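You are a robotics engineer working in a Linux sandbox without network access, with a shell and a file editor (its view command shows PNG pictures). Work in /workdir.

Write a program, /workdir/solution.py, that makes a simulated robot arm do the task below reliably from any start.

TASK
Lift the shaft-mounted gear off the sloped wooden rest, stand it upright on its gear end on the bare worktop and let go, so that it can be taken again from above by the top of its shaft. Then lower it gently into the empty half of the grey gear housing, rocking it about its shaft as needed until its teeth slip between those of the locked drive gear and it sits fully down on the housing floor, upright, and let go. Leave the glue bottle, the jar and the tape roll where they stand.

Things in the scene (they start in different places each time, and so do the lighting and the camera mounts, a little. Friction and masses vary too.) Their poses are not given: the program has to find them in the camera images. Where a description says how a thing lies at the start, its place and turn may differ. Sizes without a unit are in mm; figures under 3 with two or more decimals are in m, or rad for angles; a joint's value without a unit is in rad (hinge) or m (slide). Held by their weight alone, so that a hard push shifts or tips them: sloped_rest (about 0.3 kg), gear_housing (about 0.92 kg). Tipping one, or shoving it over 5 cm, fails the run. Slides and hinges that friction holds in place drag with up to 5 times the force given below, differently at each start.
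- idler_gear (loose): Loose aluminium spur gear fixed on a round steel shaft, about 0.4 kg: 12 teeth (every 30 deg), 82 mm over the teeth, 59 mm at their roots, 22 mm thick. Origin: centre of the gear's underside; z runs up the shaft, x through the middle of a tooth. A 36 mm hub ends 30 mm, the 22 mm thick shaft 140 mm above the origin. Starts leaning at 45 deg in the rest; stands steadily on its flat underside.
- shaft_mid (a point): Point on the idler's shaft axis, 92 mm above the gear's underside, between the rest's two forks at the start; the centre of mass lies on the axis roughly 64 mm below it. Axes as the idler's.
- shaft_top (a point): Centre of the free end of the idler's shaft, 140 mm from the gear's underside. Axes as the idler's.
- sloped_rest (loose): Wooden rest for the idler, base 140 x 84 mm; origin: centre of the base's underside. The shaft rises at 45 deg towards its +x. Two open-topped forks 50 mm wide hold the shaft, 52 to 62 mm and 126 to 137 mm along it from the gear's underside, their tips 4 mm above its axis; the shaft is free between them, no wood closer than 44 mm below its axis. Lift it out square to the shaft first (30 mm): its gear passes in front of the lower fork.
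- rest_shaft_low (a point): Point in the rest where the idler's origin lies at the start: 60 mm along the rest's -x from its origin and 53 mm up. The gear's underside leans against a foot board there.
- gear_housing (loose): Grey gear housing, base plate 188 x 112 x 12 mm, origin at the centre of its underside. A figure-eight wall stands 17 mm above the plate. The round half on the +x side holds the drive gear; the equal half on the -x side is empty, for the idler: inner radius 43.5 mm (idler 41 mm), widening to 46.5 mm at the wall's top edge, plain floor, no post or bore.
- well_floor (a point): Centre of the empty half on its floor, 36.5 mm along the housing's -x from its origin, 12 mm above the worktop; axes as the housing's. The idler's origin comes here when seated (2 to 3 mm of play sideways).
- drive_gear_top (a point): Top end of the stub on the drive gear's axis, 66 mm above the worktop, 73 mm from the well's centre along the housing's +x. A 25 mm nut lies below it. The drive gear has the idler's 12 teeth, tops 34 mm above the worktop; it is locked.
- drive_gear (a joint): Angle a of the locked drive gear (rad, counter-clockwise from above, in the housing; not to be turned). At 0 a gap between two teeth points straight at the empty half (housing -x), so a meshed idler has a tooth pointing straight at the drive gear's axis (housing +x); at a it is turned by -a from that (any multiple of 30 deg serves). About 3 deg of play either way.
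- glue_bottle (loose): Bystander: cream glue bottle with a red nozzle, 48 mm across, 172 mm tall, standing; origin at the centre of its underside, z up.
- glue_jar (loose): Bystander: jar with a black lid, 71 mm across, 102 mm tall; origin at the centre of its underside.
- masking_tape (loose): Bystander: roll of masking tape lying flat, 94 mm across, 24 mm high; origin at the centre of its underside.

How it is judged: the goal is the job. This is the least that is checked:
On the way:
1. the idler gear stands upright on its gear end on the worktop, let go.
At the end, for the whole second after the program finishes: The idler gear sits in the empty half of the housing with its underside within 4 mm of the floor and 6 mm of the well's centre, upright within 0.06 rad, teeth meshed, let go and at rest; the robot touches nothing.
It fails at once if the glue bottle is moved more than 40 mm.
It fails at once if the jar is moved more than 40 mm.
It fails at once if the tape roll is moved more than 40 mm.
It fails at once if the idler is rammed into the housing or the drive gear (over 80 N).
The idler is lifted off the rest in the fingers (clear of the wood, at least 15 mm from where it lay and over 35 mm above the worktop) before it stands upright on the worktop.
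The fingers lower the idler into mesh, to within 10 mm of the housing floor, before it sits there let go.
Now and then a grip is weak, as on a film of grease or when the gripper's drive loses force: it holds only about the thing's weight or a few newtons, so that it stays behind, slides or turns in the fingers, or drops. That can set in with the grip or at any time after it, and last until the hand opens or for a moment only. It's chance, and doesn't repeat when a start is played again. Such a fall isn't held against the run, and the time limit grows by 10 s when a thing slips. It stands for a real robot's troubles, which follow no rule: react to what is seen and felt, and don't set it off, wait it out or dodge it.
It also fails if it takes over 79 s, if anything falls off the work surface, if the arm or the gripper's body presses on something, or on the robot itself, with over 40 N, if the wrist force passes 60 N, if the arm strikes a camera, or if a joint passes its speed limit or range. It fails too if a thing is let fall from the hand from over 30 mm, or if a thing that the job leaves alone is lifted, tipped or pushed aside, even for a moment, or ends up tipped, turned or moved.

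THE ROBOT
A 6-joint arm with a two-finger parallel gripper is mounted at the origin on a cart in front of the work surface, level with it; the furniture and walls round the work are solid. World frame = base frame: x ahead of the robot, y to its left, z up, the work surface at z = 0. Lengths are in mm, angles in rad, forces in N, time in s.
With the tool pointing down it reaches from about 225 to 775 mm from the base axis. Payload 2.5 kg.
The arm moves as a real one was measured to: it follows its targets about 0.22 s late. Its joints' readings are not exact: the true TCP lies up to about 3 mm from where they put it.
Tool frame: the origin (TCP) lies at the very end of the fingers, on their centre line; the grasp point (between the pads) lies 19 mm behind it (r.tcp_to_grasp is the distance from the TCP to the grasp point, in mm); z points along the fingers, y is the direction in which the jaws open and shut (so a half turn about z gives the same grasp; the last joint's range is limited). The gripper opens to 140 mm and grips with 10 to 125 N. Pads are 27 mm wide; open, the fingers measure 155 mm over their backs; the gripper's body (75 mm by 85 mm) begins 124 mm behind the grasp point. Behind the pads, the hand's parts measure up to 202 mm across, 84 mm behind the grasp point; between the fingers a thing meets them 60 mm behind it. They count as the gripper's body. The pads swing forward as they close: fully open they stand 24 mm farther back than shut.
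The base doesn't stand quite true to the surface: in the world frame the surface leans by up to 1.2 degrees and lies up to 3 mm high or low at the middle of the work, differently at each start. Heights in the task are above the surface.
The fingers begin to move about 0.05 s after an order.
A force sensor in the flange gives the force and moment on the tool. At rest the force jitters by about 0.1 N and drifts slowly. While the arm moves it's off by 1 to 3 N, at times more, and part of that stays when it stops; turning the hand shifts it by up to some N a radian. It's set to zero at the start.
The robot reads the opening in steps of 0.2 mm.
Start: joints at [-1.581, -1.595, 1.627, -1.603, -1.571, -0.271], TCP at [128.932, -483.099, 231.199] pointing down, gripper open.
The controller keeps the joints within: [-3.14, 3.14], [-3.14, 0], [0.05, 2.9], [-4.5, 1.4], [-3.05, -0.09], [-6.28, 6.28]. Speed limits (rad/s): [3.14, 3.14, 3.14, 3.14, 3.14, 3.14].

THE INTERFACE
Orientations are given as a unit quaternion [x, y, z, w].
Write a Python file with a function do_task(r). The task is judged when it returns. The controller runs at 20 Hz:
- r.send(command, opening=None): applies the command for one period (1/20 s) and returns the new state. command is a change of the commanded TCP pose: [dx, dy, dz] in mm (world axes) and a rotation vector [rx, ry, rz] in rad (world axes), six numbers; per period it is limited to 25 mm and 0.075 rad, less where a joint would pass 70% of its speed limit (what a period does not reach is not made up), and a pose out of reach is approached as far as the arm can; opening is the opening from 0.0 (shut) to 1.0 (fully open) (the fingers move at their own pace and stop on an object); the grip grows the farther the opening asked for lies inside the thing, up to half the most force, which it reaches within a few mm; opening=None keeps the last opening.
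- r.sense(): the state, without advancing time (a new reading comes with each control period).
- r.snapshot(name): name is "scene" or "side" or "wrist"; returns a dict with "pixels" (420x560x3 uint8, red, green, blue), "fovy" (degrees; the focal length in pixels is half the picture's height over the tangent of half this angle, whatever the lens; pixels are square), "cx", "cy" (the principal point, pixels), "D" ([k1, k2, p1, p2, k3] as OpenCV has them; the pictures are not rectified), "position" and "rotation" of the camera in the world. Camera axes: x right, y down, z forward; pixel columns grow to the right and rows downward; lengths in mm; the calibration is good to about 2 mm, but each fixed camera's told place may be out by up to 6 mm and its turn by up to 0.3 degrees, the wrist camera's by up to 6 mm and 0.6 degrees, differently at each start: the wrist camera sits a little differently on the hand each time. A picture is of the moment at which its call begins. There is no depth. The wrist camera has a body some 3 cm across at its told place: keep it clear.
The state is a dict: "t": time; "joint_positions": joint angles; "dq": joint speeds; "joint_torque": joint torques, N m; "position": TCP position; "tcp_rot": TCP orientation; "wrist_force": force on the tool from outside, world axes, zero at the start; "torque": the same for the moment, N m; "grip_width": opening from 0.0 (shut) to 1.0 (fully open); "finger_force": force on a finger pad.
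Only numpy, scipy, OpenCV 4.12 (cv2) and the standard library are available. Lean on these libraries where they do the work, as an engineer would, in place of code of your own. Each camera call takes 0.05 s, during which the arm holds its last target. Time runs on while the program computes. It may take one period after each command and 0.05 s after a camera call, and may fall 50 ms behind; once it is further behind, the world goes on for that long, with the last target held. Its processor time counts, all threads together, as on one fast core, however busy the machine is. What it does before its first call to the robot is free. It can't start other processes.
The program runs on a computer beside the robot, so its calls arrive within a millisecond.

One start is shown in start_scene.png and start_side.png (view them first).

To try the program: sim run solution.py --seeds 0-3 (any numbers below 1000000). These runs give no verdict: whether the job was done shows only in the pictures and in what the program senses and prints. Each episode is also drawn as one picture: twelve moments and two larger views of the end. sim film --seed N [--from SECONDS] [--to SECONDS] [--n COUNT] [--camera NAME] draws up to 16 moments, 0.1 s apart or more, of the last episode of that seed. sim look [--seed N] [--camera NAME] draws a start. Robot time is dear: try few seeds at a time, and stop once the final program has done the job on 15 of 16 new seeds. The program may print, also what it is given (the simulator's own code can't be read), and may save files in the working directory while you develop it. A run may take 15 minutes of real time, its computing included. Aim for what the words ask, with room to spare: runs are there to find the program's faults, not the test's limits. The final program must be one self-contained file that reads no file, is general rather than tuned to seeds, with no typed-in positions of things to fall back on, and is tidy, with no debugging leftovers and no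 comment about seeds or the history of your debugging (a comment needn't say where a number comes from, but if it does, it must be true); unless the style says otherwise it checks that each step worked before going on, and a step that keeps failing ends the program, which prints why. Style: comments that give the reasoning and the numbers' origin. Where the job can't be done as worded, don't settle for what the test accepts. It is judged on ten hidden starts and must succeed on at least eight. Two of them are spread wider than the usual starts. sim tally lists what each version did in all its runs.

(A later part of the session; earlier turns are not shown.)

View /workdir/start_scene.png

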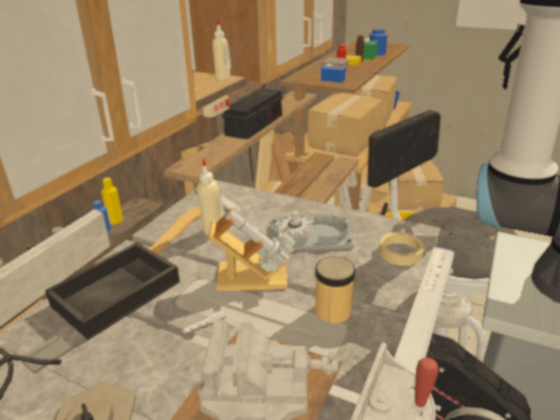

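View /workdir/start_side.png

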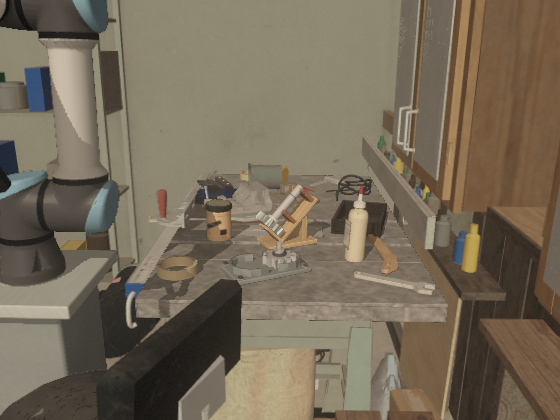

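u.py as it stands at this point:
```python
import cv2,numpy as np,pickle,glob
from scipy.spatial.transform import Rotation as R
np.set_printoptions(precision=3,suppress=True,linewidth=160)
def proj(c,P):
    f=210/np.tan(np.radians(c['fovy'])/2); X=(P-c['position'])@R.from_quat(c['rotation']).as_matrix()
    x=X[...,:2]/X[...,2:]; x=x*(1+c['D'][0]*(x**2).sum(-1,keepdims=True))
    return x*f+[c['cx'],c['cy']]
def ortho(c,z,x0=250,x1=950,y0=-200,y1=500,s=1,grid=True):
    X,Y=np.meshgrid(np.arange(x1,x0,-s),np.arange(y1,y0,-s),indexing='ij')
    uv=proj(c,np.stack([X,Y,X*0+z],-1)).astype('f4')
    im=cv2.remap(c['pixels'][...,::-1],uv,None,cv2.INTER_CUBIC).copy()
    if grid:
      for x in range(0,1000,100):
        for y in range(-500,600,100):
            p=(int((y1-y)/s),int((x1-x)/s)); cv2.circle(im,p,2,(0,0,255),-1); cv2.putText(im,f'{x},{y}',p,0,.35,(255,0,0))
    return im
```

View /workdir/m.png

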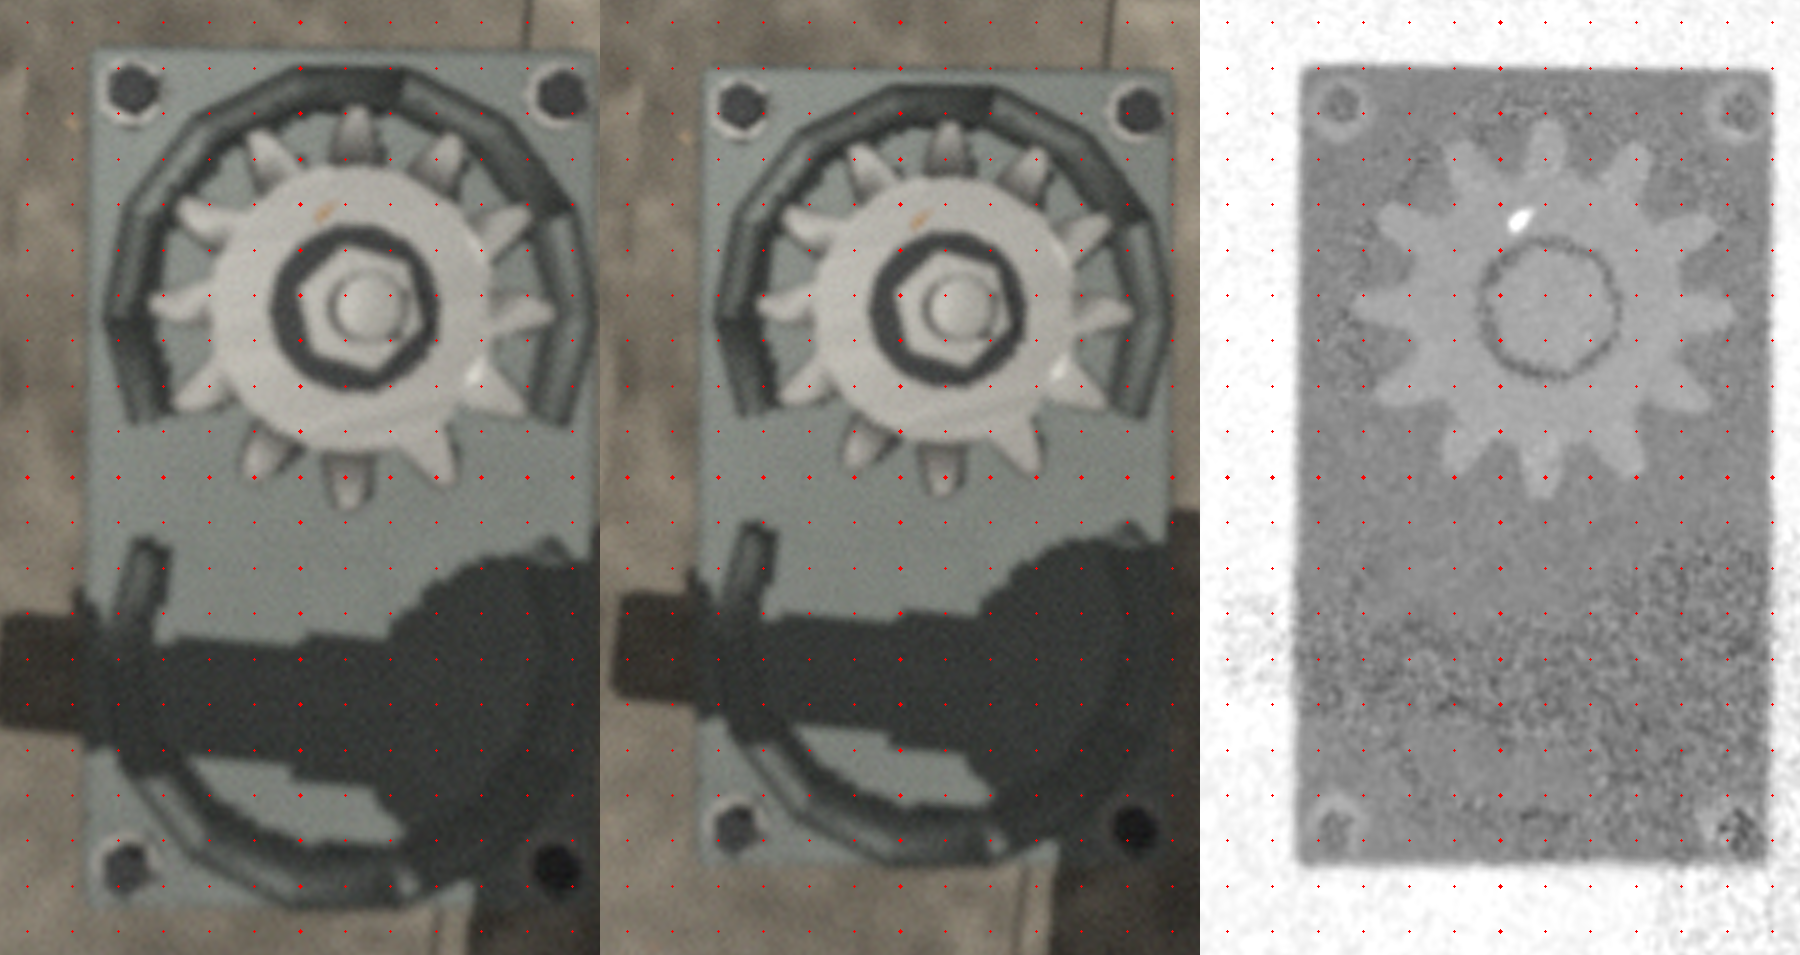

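```bash
cd /workdir; cat > p1_vision.py <<'E'
"""Stand the idler gear on the worktop, take it again from above and lower it into mesh.

Lengths are in mm, angles in rad, forces in N; poses are 4x4 matrices in the world frame.
Things are found by colour in a voxel grid built from several pictures, then measured by
fitting edge models to the wrist pictures. The same fit calibrates the wrist camera's
mount and the worktop's lean. Every contact is made under a force guard, and after a slip
the idler is looked for anew and the job goes on from however it lies.
"""
from collections import namedtuple

import cv2
import numpy as np
from scipy import ndimage
from scipy.spatial.transform import Rotation

cv2.setNumThreads(1)  # processor time counts for all threads together

# ------------------------------------------------------------------ sizes from the task
TIP_R, ROOT_R, GEAR_H = 41.0, 29.5, 22.0
HUB_R, HUB_TOP = 18.0, 30.0
SHAFT_R, SHAFT_TOP = 11.0, 140.0
PITCH = np.pi / 6
PLATE_X, PLATE_Y, FLOOR_Z = 94.0, 56.0, 12.0  # the housing's plate: half sizes, thickness
HALF_SPAN = 36.5  # from the housing's origin to the well and to the drive gear
WALL_TOP, TEETH_TOP, STUB_TOP = 29.0, 34.0, 66.0
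BYSTANDERS = {"glue bottle": (24.0, 172.0), "jar": (35.5, 102.0), "tape roll": (47.0, 24.0)}
# Read off close-up pictures: a tooth's half width at root and tip, the housing's bolts.
ROOT_HALF, TIP_HALF = 5.2, 2.2
BOLT_X, BOLT_Y, BOLT_Z, BOLT_R = 85.0, 47.0, 16.0, 5.2

UP = np.array([0.0, 0.0, 1.0])


class Failure(Exception):
    """The job cannot go on."""


class Setback(Exception):
    """A step went wrong in a way that another try may mend."""


# ------------------------------------------------------------------ poses
def pose(xyz=(0, 0, 0), rotvec=(0, 0, 0)):
    out = np.eye(4)
    out[:3, :3] = cv2.Rodrigues(np.array(rotvec, float))[0]
    out[:3, 3] = xyz
    return out


def quat_pose(xyz, quat):
    return pose(xyz, Rotation.from_quat(quat).as_rotvec())


def yaw(angle):
    return pose(rotvec=(0, 0, angle))


def pitch(angle):
    return pose(rotvec=(0, angle, 0))


def apply(frame, points):
    return points @ frame[:3, :3].T + frame[:3, 3]


def rotvec_of(frame):
    return Rotation.from_matrix(frame[:3, :3]).as_rotvec()


def azimuth(vector):
    return np.arctan2(vector[1], vector[0])


def lean(frame):
    """Angle between a frame's z axis and the vertical."""
    return np.arccos(np.clip(frame[2, 2], -1, 1))


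def wrap(angle, period=2 * np.pi):
    return (angle + period / 2) % period - period / 2


def ring(radius, heights, count):
    """Points on circles about the z axis."""
    a = np.arange(count) * 2 * np.pi / count
    return np.vstack([np.c_[radius * np.cos(a), radius * np.sin(a), np.full(count, z)]
                      for z in np.atleast_1d(heights)])


def lattice(xs, ys, zs):
    return np.stack(np.meshgrid(xs, ys, zs, indexing="ij"), -1).reshape(-1, 3).astype(float)


inv = np.linalg.inv
IDLER_IN_REST = pose((-60, 0, 53), (0, np.pi / 4, 0))


# ------------------------------------------------------------------ edge models
def circle_edges(radius, z, count, centre=(0, 0)):
    """Rows of (point, tangent) along a level circle."""
    points = ring(radius, z, count)
    return np.c_[points + [*centre, 0], np.cross(UP, points) / radius]


def line_edges(start, end, count):
    start, end = np.array(start, float), np.array(end, float)
    share = (np.arange(count)[:, None] + 0.5) / count
    tangent = (end - start) / np.linalg.norm(end - start)
    return np.c_[start + share * (end - start), np.tile(tangent, (count, 1))]


def teeth_edges(z):
    """The outline of twelve teeth, one of them centred on +x."""
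    tooth = np.vstack([line_edges((ROOT_R + 1, s * (ROOT_HALF - 0.3), z),
                                  (TIP_R, s * TIP_HALF, z), 2) for s in (-1, 1)]
                      + [line_edges((TIP_R, -1, z), (TIP_R, 1, z), 1),
                         circle_edges(ROOT_R, z, 24)[1:2]])
    turns = [yaw(k * PITCH)[:3, :3].T for k in range(12)]
    return np.vstack([np.c_[tooth[:, :3] @ turn, tooth[:, 3:] @ turn] for turn in turns])


# The solids serve to tell which edges are hidden. They are a little undersized,
# so that an edge is not hidden by the surface it lies on.
def within_teeth(p):
    radius = np.hypot(p[..., 0], p[..., 1])
    across = radius * np.abs(wrap(np.arctan2(p[..., 1], p[..., 0]), PITCH))
    half = ROOT_HALF + (TIP_HALF - ROOT_HALF) * (radius - ROOT_R) / (TIP_R - ROOT_R)
    return (radius < ROOT_R - 0.2) | ((radius < TIP_R - 0.2) & (across < half - 0.2))


def idler_solid(p):
    radius, z = np.hypot(p[..., 0], p[..., 1]), p[..., 2]
    return (z > 0.2) & ((z < GEAR_H - 0.2) & within_teeth(p)
                        | (z < HUB_TOP - 0.2) & (radius < HUB_R - 0.2)
                        | (z < SHAFT_TOP - 0.2) & (radius < SHAFT_R - 0.5))


def drive_solid(p):
    return (p[..., 2] < STUB_TOP - 10) & (np.hypot(p[..., 0], p[..., 1]) < 12.5)


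def housing_solid(p):
    """The wall round the well and, as a plain disc, the drive gear with its wall."""
    radius = np.hypot(np.abs(p[..., 0]) - HALF_SPAN, p[..., 1])
    wall = (radius > 45) & (radius < 53) & (np.abs(p[..., 0]) > 15)
    disc = (p[..., 0] > 0) & (radius < 35)
    return (p[..., 2] < WALL_TOP) & wall | (p[..., 2] < TEETH_TOP - 1) & disc


def shaft_outline(eye):
    """The shaft's two contour lines as seen from a point in the idler's frame."""
    half = np.arccos(min(SHAFT_R / max(np.hypot(eye[0], eye[1]), 1e-6), 1.0))
    feet = [SHAFT_R * np.array([np.cos(a), np.sin(a)]) for a in azimuth(eye) + [-half, half]]
    return np.vstack([line_edges((*f, HUB_TOP + 2), (*f, SHAFT_TOP - 3), 18) for f in feet])


def plate_edges():
    signs = np.array([(1, 1), (-1, 1), (-1, -1), (1, -1)])
    corners = np.c_[signs * (PLATE_X, PLATE_Y), np.full(4, FLOOR_Z)]
    return np.vstack([line_edges(corners[k], corners[k - 1], 18 if k % 2 else 12)
                      for k in range(4)]
                     + [circle_edges(BOLT_R, BOLT_Z, 8, s * (BOLT_X, BOLT_Y)) for s in signs])


Model = namedtuple("Model", "edges solid outline", defaults=[None])
IDLER = Model(np.vstack([teeth_edges(GEAR_H), teeth_edges(0.0),
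                         circle_edges(SHAFT_R, SHAFT_TOP, 16)]), idler_solid, shaft_outline)
DRIVE = Model(np.vstack([teeth_edges(TEETH_TOP), circle_edges(17.5, TEETH_TOP + 1, 16)]),
              drive_solid)
HOUSING = Model(plate_edges(), housing_solid)


# ------------------------------------------------------------------ pictures and edge fit
FIXED, FREE, FREE_TURN = 1e-5, 30.0, 0.5  # standard deviations for a Link


class Link:
    """An uncertain transform: a first guess and how far it may be off (x, y, z, rx, ry, rz)."""

    def __init__(self, guess=np.eye(4), sigma=None):
        self.guess = guess
        self.sigma = None if sigma is None else np.array(sigma, float)
        self.offset = np.zeros(6)
        self.value = guess

    def shift(self, step):
        self.offset = self.offset + step
        self.value = self.guess @ pose(self.offset[:3], self.offset[3:])


def compose(links):
    out = np.eye(4)
    for link in links:
        out = out @ link.value
    return out


class Body:
    """An edge model placed in the world by a chain of links."""

    def __init__(self, model, *links):
        self.model, self.links = model, list(links)

    @property
    def frame(self):
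        return compose(self.links)


class View:
    """One rectified picture, split into channels that tell the parts from their shadows.

    'warmth' is log(red / blue) less the worktop's. Shadows leave it unchanged; it is
    negative on the metal parts and positive on the wood and the bystanders.
    """

    def __init__(self, shot, mount=None):
        pixels = shot["pixels"]
        height, width = pixels.shape[:2]
        focal = height / 2 / np.tan(np.radians(shot["fovy"]) / 2)
        self.K = np.array([[focal, 0, shot["cx"]], [0, focal, shot["cy"]], [0, 0, 1]])
        self.links = [Link(quat_pose(shot["position"], shot["rotation"]))]
        if mount:
            # The joints' reading errors move the camera a little differently at each pose.
            self.links += [mount, Link(sigma=[0.5] * 3 + [0.001] * 3)]
        rgb = cv2.undistort(pixels, self.K, np.asarray(shot["D"])).astype(np.float32)
        rgb = cv2.GaussianBlur(rgb, (0, 0), 0.7)
        # The fingers are black, and black pixels have no usable colour.
        self.valid = cv2.erode((rgb.max(2) > 22).astype(np.uint8), np.ones((5, 5), np.uint8),
                               borderValue=0)
        red, green, blue = cv2.split(np.log(rgb + 3))
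        self.light = (red + green + blue) / 3
        self.warmth = cv2.GaussianBlur(red - blue, (0, 0), 0.8)
        tint = cv2.GaussianBlur(green - (red + blue) / 2, (0, 0), 0.8)
        # Weighted so that a shadow's edge and a colour edge come out about equally strong.
        self.channels = cv2.merge([self.light, 4 * self.warmth, 4 * tint])

    @property
    def frame(self):
        return compose(self.links)

    def project(self, points):
        seen = apply(inv(self.frame), points) @ self.K.T
        return seen[..., :2] / np.maximum(seen[..., 2:], 1.0)

    def sample(self, image, uv):
        return cv2.remap(image, uv.astype(np.float32), None, cv2.INTER_LINEAR)

    def visible_edges(self, body, others=()):
        """The body's edges, in its own frame, that neither it nor the others hide."""
        frame, eye = body.frame, self.frame[:3, 3]
        edges = body.model.edges
        if body.model.outline:
            edges = np.vstack([edges, body.model.outline(apply(inv(frame), eye))])
        points = apply(frame, edges[:, :3])
        rays = eye - points
        rays /= np.linalg.norm(rays, axis=1, keepdims=True)
        march = points[:, None] + rays[:, None] * np.geomspace(2, 140, 22)[:, None]
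        hidden = np.zeros(len(edges), bool)
        for thing in {body, *others}:
            hidden |= thing.model.solid(apply(inv(thing.frame), march)).any(1)
        return edges[~hidden]

    def edge_profiles(self, frame, edges, offsets):
        """Edge strength across each edge at the given pixel offsets, with the geometry."""
        points = apply(frame, edges[:, :3])
        uv = self.project(points)
        along = self.project(apply(frame, edges[:, :3] + edges[:, 3:])) - uv
        normal = along[:, ::-1] * (1, -1) / (np.linalg.norm(along, axis=1, keepdims=True) + 1e-9)
        line = uv[:, None] + normal[:, None] * offsets[:, None]
        half = 0.75 * normal[:, None]
        rise = self.sample(self.channels, line + half) - self.sample(self.channels, line - half)
        usable = self.sample(self.valid, line) > 0
        return np.linalg.norm(rise, axis=2) * usable, usable[:, len(offsets) // 2], points, normal


EDGE_RISE = 0.12  # rise over 1.5 px that counts as half an edge; the worktop's grain gives less


def edge_score(view, frame, edges):
    """Share (0..1) of the edges in sight that the picture bears out."""
    strength, usable, _, _ = view.edge_profiles(frame, edges, np.zeros(1))
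    rise = strength[usable, 0] ** 2
    return np.sum(rise / (rise + EDGE_RISE ** 2)) / (usable.sum() + 10)


def support(views, body, others=()):
    return np.mean([edge_score(v, body.frame, v.visible_edges(body, others)) for v in views])


def best_guess(views, body, guesses, others=()):
    """Give the body's last link the guess that the pictures bear out best."""
    link, scores = body.links[-1], []
    base = compose(body.links[:-1])
    edges = [v.visible_edges(body, others) for v in views]
    for guess in guesses:
        scores.append(sum(edge_score(v, base @ guess, e) for v, e in zip(views, edges)))
    link.guess = link.value = guesses[np.argmax(scores)]
    link.offset = np.zeros(6)


def find_teeth(views, body, others=()):
    """Turn a gear about its axis until its teeth lie on those in the pictures."""
    now = body.links[-1].value
    best_guess(views, body, [now @ yaw(a) for a in np.arange(-7, 8) * PITCH / 15], others)


def fit(views, bodies, reaches=(4, 3, 2, 1.5, 1.5), others=()):
    """Move all uncertain links so that the models' edges fall on the pictures' edges.

    Gauss-Newton with the edges matched anew in each round, within 'reach' pixels.
    """
    links = [k for owner in [*views, *bodies] for k in owner.links if k.sigma is not None]
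    links = list(dict.fromkeys(links))
    slot = {link: slice(6 * i, 6 * i + 6) for i, link in enumerate(links)}
    prior = np.concatenate([link.sigma for link in links]) ** -2.0
    for number, reach in enumerate(reaches):
        if number % 3 == 0:
            pairs = [(v, b, v.visible_edges(b, [*bodies, *others])) for v in views for b in bodies]
        offsets = np.arange(-2 * reach, 2 * reach + 0.1, 0.25)
        rows, misses, weights = [], [], []
        for view, body, edges in pairs:
            strength, usable, points, normal = view.edge_profiles(body.frame, edges, offsets)
            peaks = strength * (strength >= ndimage.maximum_filter1d(strength, 5, axis=1))
            peaks[:, [0, -1]] = 0
            pick = np.argmax(np.sqrt(peaks) * np.exp(-0.5 * (offsets / reach) ** 2), axis=1)
            rise = peaks[np.arange(len(pick)), pick] ** 2
            # Pixels by which an edge moves across itself per mm that its point moves.
            uv = view.project(points)
            slope = np.stack([((view.project(points + e) - uv) * normal).sum(1)
                              for e in np.eye(3)], 1)
            jacobian = np.zeros((len(points), len(prior)))
            for owner, sign in ((body, 1), (view, -1)):
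                frame = np.eye(4)
                for link in owner.links:
                    frame = frame @ link.value
                    if link in slot:
                        turn = np.cross(points - frame[:3, 3], slope)
                        jacobian[:, slot[link]] += sign * np.c_[slope @ frame[:3, :3],
                                                                turn @ frame[:3, :3]]
            rows.append(jacobian)
            misses.append(offsets[pick])
            weights.append(usable * rise / (rise + EDGE_RISE ** 2))
        jacobian, miss, weight = np.vstack(rows), np.concatenate(misses), np.concatenate(weights)
        drift = np.concatenate([link.offset for link in links])
        step = np.zeros(len(prior))
        for _ in range(3):  # Cauchy weights against edges matched to shadows and clutter
            robust = weight / (1 + ((miss - jacobian @ step) / (0.4 * reach)) ** 2)
            weighted = jacobian.T * robust
            step = np.linalg.solve(weighted @ jacobian + np.diag(prior),
                                   weighted @ miss - prior * drift)
        for link in links:
            link.shift(step[slot[link]])


# ------------------------------------------------------------------ coarse search by colour
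# The voxel grid spans the part of the bench that the arm reaches, up to the bottle's top.
CELL = 4.0
GRID_ORIGIN = np.array([220.0, -240.0, 0.0])
GRID_SHAPE = (170, 185, 46)
GRID_XY = lattice(np.arange(GRID_SHAPE[0]), np.arange(GRID_SHAPE[1]), [0]) * CELL + GRID_ORIGIN
GRID_XY = GRID_XY.reshape(*GRID_SHAPE[:2], 3)
COLD, WARM, WOOD = range(3)


def level_slice(view, image, table, z):
    """The image resampled onto the grid's cells at height z above the worktop."""
    to_pixels = view.K @ (inv(view.frame) @ table)[:3]
    cells = np.array([[0, CELL, GRID_ORIGIN[0]], [CELL, 0, GRID_ORIGIN[1]], [0, 0, z], [0, 0, 1]])
    return cv2.warpPerspective(image, to_pixels @ cells, GRID_SHAPE[1::-1],
                               flags=cv2.INTER_LINEAR | cv2.WARP_INVERSE_MAP)


def relative_warmth(view, table):
    """Warmth against the worktop, which fills most of the middle of the grid."""
    middle = np.s_[30:-30, 40:-40]
    values = level_slice(view, view.warmth, table, 0)[middle]
    seen = level_slice(view, view.valid, table, 0)[middle] > 0
    return view.warmth - np.median(values[seen])


class Volume:
    """For each voxel, how cold, warm or wooden it looks: on average, and at the least."""

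    def __init__(self, views, table):
        total = np.zeros((GRID_SHAPE[2], *GRID_SHAPE[:2], 4), np.uint16)
        least = np.full(total.shape, 255, np.uint8)
        for view in views:
            warmth = relative_warmth(view, table)
            ramps = [(-warmth - 0.03) / 0.06, (warmth - 0.08) / 0.08, (warmth - 0.3) / 0.15]
            image = cv2.merge([(255 * np.clip(x, 0, 1)).astype(np.uint8) * view.valid
                               for x in [*ramps, np.ones_like(warmth)]])
            lack = (255 - image) * view.valid[..., None]  # nothing lacks where nothing is seen
            for k in range(GRID_SHAPE[2]):
                total[k] += level_slice(view, image, table, k * CELL)
                np.minimum(least[k], 255 - level_slice(view, lack, table, k * CELL), out=least[k])
        self.total, self.least = total.reshape(-1, 4), least.reshape(-1, 4)

    @staticmethod
    def index(points):
        cells = np.rint((points - GRID_ORIGIN) / CELL).astype(np.int32)
        x, y, z = (np.clip(cells[..., k], 0, GRID_SHAPE[k] - 1) for k in range(3))
        return (z * GRID_SHAPE[0] + x) * GRID_SHAPE[1] + y

    def filled(self, colour):
        """Evidence for a thing of this colour; half a dissenting view keeps a lone one humble."""
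        return self.total[:, colour] / (self.total[:, 3] + np.float32(128))

    def empty(self, colour):
        """One view that looks past a voxel without meeting the colour is enough."""
        return 1 - self.least[:, colour] / np.float32(255)

    def search(self, terms, anchors, turns, count=1):
        """Best poses of a shape given as (evidence, points, weight) terms, with scores.

        The first term is evaluated at one turn alone to shortlist the anchors,
        so it should be about symmetrical.
        """
        def score(term, cells, turn):
            evidence, points, weight = term
            x, y, z = np.rint(points @ turn[:3, :3].T / CELL).astype(np.int32).T
            steps = (z * GRID_SHAPE[0] + x) * GRID_SHAPE[1] + y
            return weight * evidence.take(cells[:, None] + steps, mode="clip").mean(1)

        anchors = anchors.reshape(-1, 3)
        cells = self.index(anchors)
        short = np.argsort(-score(terms[0], cells, turns[0]))[:max(len(cells) // 16, 1)][:2000]
        anchors, cells = anchors[short], cells[short]
        scores = np.array([sum(score(term, cells, turn) for term in terms) for turn in turns])
        scores /= sum(term[2] for term in terms)
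        found = []
        for _ in range(count):
            t, a = np.unravel_index(np.argmax(scores), scores.shape)
            found.append((pose(anchors[a]) @ turns[t], scores[t, a]))
            alike = np.array([turn[:3, 2] @ turns[t][:3, 2] for turn in turns]) > 0.95
            scores[np.ix_(alike, np.linalg.norm(anchors - anchors[a], axis=1) < 20)] = 0
        return found


def idler_terms(volume):
    """The idler as search terms, centred on its gear: cold within, clear all round."""
    cold, clear = volume.filled(COLD), volume.empty(COLD)
    core = np.vstack([np.zeros(3), 10 * np.eye(3), -10 * np.eye(3)])
    return [(cold, core, 0.2), (cold, ring(29, 0, 12), 1),
            (cold, lattice([0], [0], np.arange(25, 126, 10)), 1),
            (clear, ring(50, 0, 12), 0.7), (clear, ring(22, (50, 80, 110), 6), 0.7),
            (clear, np.array([[0, 0, 145.0]]), 0.1)]


def find_rest(volume):
    """The idler at 45 degrees above a wooden base; returns the rest's pose and a score."""
    centre = IDLER_IN_REST @ pose((0, 0, GEAR_H / 2))
    wood = apply(inv(centre), np.vstack([lattice([-20, 15, 50], [-30, 0, 30], [6]),
                                         lattice([45], [-15, 15], [100, 115])]))
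    terms = idler_terms(volume) + [(volume.filled(WOOD), wood, 1)]
    turns = [yaw(a) @ pitch(np.pi / 4) for a in np.radians(np.arange(0, 360, 4))]
    frame, score = volume.search(terms, GRID_XY + centre[2, 3] * UP, turns)[0]
    return frame @ inv(centre), score


def find_plate(volume):
    """The housing's cold rectangle; which end holds the drive gear is left open."""
    cold = volume.filled(COLD)
    inside = lattice(np.linspace(-86, 86, 9), np.linspace(-48, 48, 5), [0])
    around = np.vstack([lattice(np.linspace(-90, 90, 9), [-64, 64], [0]),
                        lattice([-102, 102], np.linspace(-50, 50, 5), [0])])
    terms = [(cold, ring(40, 0, 12), 0.2), (cold, inside, 1), (1 - cold, around, 1)]
    turns = [yaw(a) for a in np.radians(np.arange(0, 180, 3))]
    frame, score = volume.search(terms, GRID_XY + 8 * UP, turns)[0]
    return pose(-8 * UP) @ frame, score


def find_bystanders(volume, taken):
    """Places of the three warm cylinders, as {name: (xy, score)}, off the 'taken' cells."""
    warm, clear = volume.filled(WARM), volume.empty(WARM)
    axis = lattice([0], [0], [10, 40, 70, 100, 120])
    shapes = {
        "tape roll": [(warm, ring(42, (8, 20), 16), 1), (1 - warm, ring(22, 20, 8), 0.5),
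                      (clear, ring(56, 16, 12), 0.5)],
        "jar": [(warm, ring(29, (8, 40, 72), 8), 1), (clear, ring(44, (16, 48, 80), 8), 0.7),
                (clear, ring(10, 150, 3), 0.1)],
        "glue bottle": [(warm, np.vstack([axis, ring(16, (10, 60, 110), 6)]), 1),
                        (clear, ring(32, (16, 60, 104), 8), 0.7)]}
    found = {}
    for name, terms in shapes.items():
        frame, score = volume.search(terms, GRID_XY[~taken], [np.eye(4)])[0]
        found[name] = frame[:2, 3], score
        taken = taken | (np.linalg.norm(GRID_XY - frame[:3, 3], axis=2) < BYSTANDERS[name][0] + 20)
    return found
E
cat > viz.py <<'E'
import cv2,numpy as np
def draw(S,view,shot,bodies,centre,half=90,scale=3,extra=()):
    im=cv2.undistort(shot['pixels'],view.K,shot['D'])[...,::-1]
    c=view.project(np.asarray(centre,float)); 
    M=np.array([[scale,0,-(c[0]-half)*scale],[0,scale,-(c[1]-half)*scale]])
    o=cv2.warpAffine(im,M,(2*half*scale,2*half*scale),flags=cv2.INTER_CUBIC)
    for b in bodies:
        e=view.visible_edges(b,bodies)
        for p in view.project(S.apply(b.frame,e[:,:3])):
            q=M@[*p,1]
            if abs(q).max()<1e4: cv2.circle(o,(int(q[0]*8),int(q[1]*8)),9,(0,0,255),-1,cv2.LINE_AA,3)
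    for P in extra:
        for p in view.project(P):
            q=M@[*p,1]
            if abs(q).max()<1e4: cv2.circle(o,(int(q[0]),int(q[1])),1,(0,255,0),-1)
    return o
def grid(ims,n):
    ims=list(ims)+[ims[0]*0]*(-len(ims)%n)
    return np.vstack([np.hstack(ims[i:i+n]) for i in range(0,len(ims),n)])
E
cat > t4.py <<'E'
from u import *
import p1_vision as S,time,viz
from p1_vision import *
ims=[]
for f in sorted(glob.glob('d/sv_*')):
    out,_=pickle.load(open(f,'rb'))
    t=time.process_time()
    mount=Link(sigma=[3.5]*3+[.006]*3)
    views=[View(c,mount if c['name']=='wrist' else None) for c in out]
    t1=time.process_time()
    vol=Volume(views,np.eye(4));t2=time.process_time()
    rest,sr=find_rest(vol);pl,sp=find_plate(vol)
    L=apply(inv(rest),GRID_XY)
    by=find_bystanders(vol,(abs(L[...,0])<85)&(abs(L[...,1])<57));t3=time.process_time()
    print(f,rest[:2,3],np.degrees(azimuth(rest[:3,0])).round(),round(sr,2),pl[:2,3],round(sp,2),{k:(v[0],round(float(v[1]),2)) for k,v in by.items()},np.diff([t,t1,t2,t3]))
    ex=[ring(BYSTANDERS[k][0],(0,BYSTANDERS[k][1]),24)+[*v[0],0] for k,v in by.items()]
    bs=[Body(IDLER,Link(rest@IDLER_IN_REST)),Body(HOUSING,Link(pl))]
    for i in (0,2,4): ims.append(viz.draw(S,views[i],out[i],bs,(530,120,30),half=160,scale=2,extra=ex)[70:570])
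cv2.imwrite('m.png',viz.grid(ims[:9],3));cv2.imwrite('m2.png',viz.grid(ims[9:],3))
E
python3 t4.py
```

View /workdir/m.png

View /workdir/m2.png

```text
d/sv_191576.pkl [541.072 290.139] -20.0 0.71 [436. 112.] 0.81 {'tape roll': (array([400., 296.]), 0.8), 'jar': (array([796., 136.]), 0.86), 'glue bottle': (array([ 788., -180.]), 0.82)} [0.677 0.944 0.882]
d/sv_198138.pkl [599.714 256.732] -8.0 0.81 [612.  24.] 0.79 {'tape roll': (array([360., -12.]), 0.77), 'jar': (array([768., 144.]), 0.86), 'glue bottle': (array([408., 312.]), 0.84)} [0.309 0.492 0.547]
d/sv_202124.pkl [597.072 237.861] 20.0 0.74 [576.  24.] 0.8 {'tape roll': (array([332.,  24.]), 0.81), 'jar': (array([752., 140.]), 0.92), 'glue bottle': (array([432., 312.]), 0.84)} [0.199 0.524 0.445]
d/sv_209198.pkl [664.095 -63.643] -4.0 0.75 [576. 164.] 0.83 {'tape roll': (array([364., -16.]), 0.84), 'jar': (array([764., 156.]), 0.86), 'glue bottle': (array([432., 304.]), 0.86)} [0.192 0.49  0.441]
d/sv_215976.pkl [480.004  74.432] -40.0 0.69 [536. 252.] 0.74 {'tape roll': (array([772., 136.]), 0.7), 'jar': (array([368., -20.]), 0.89), 'glue bottle': (array([400., 320.]), 0.85)} [0.182 0.448 0.396]
d/sv_217444.pkl [542.109 183.483] -28.0 0.76 [532.   4.] 0.81 {'tape roll': (array([392., 304.]), 0.87), 'jar': (array([360., -28.]), 0.9), 'glue bottle': (array([760., 108.]), 0.85)} [0.16  0.436 0.433]
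```

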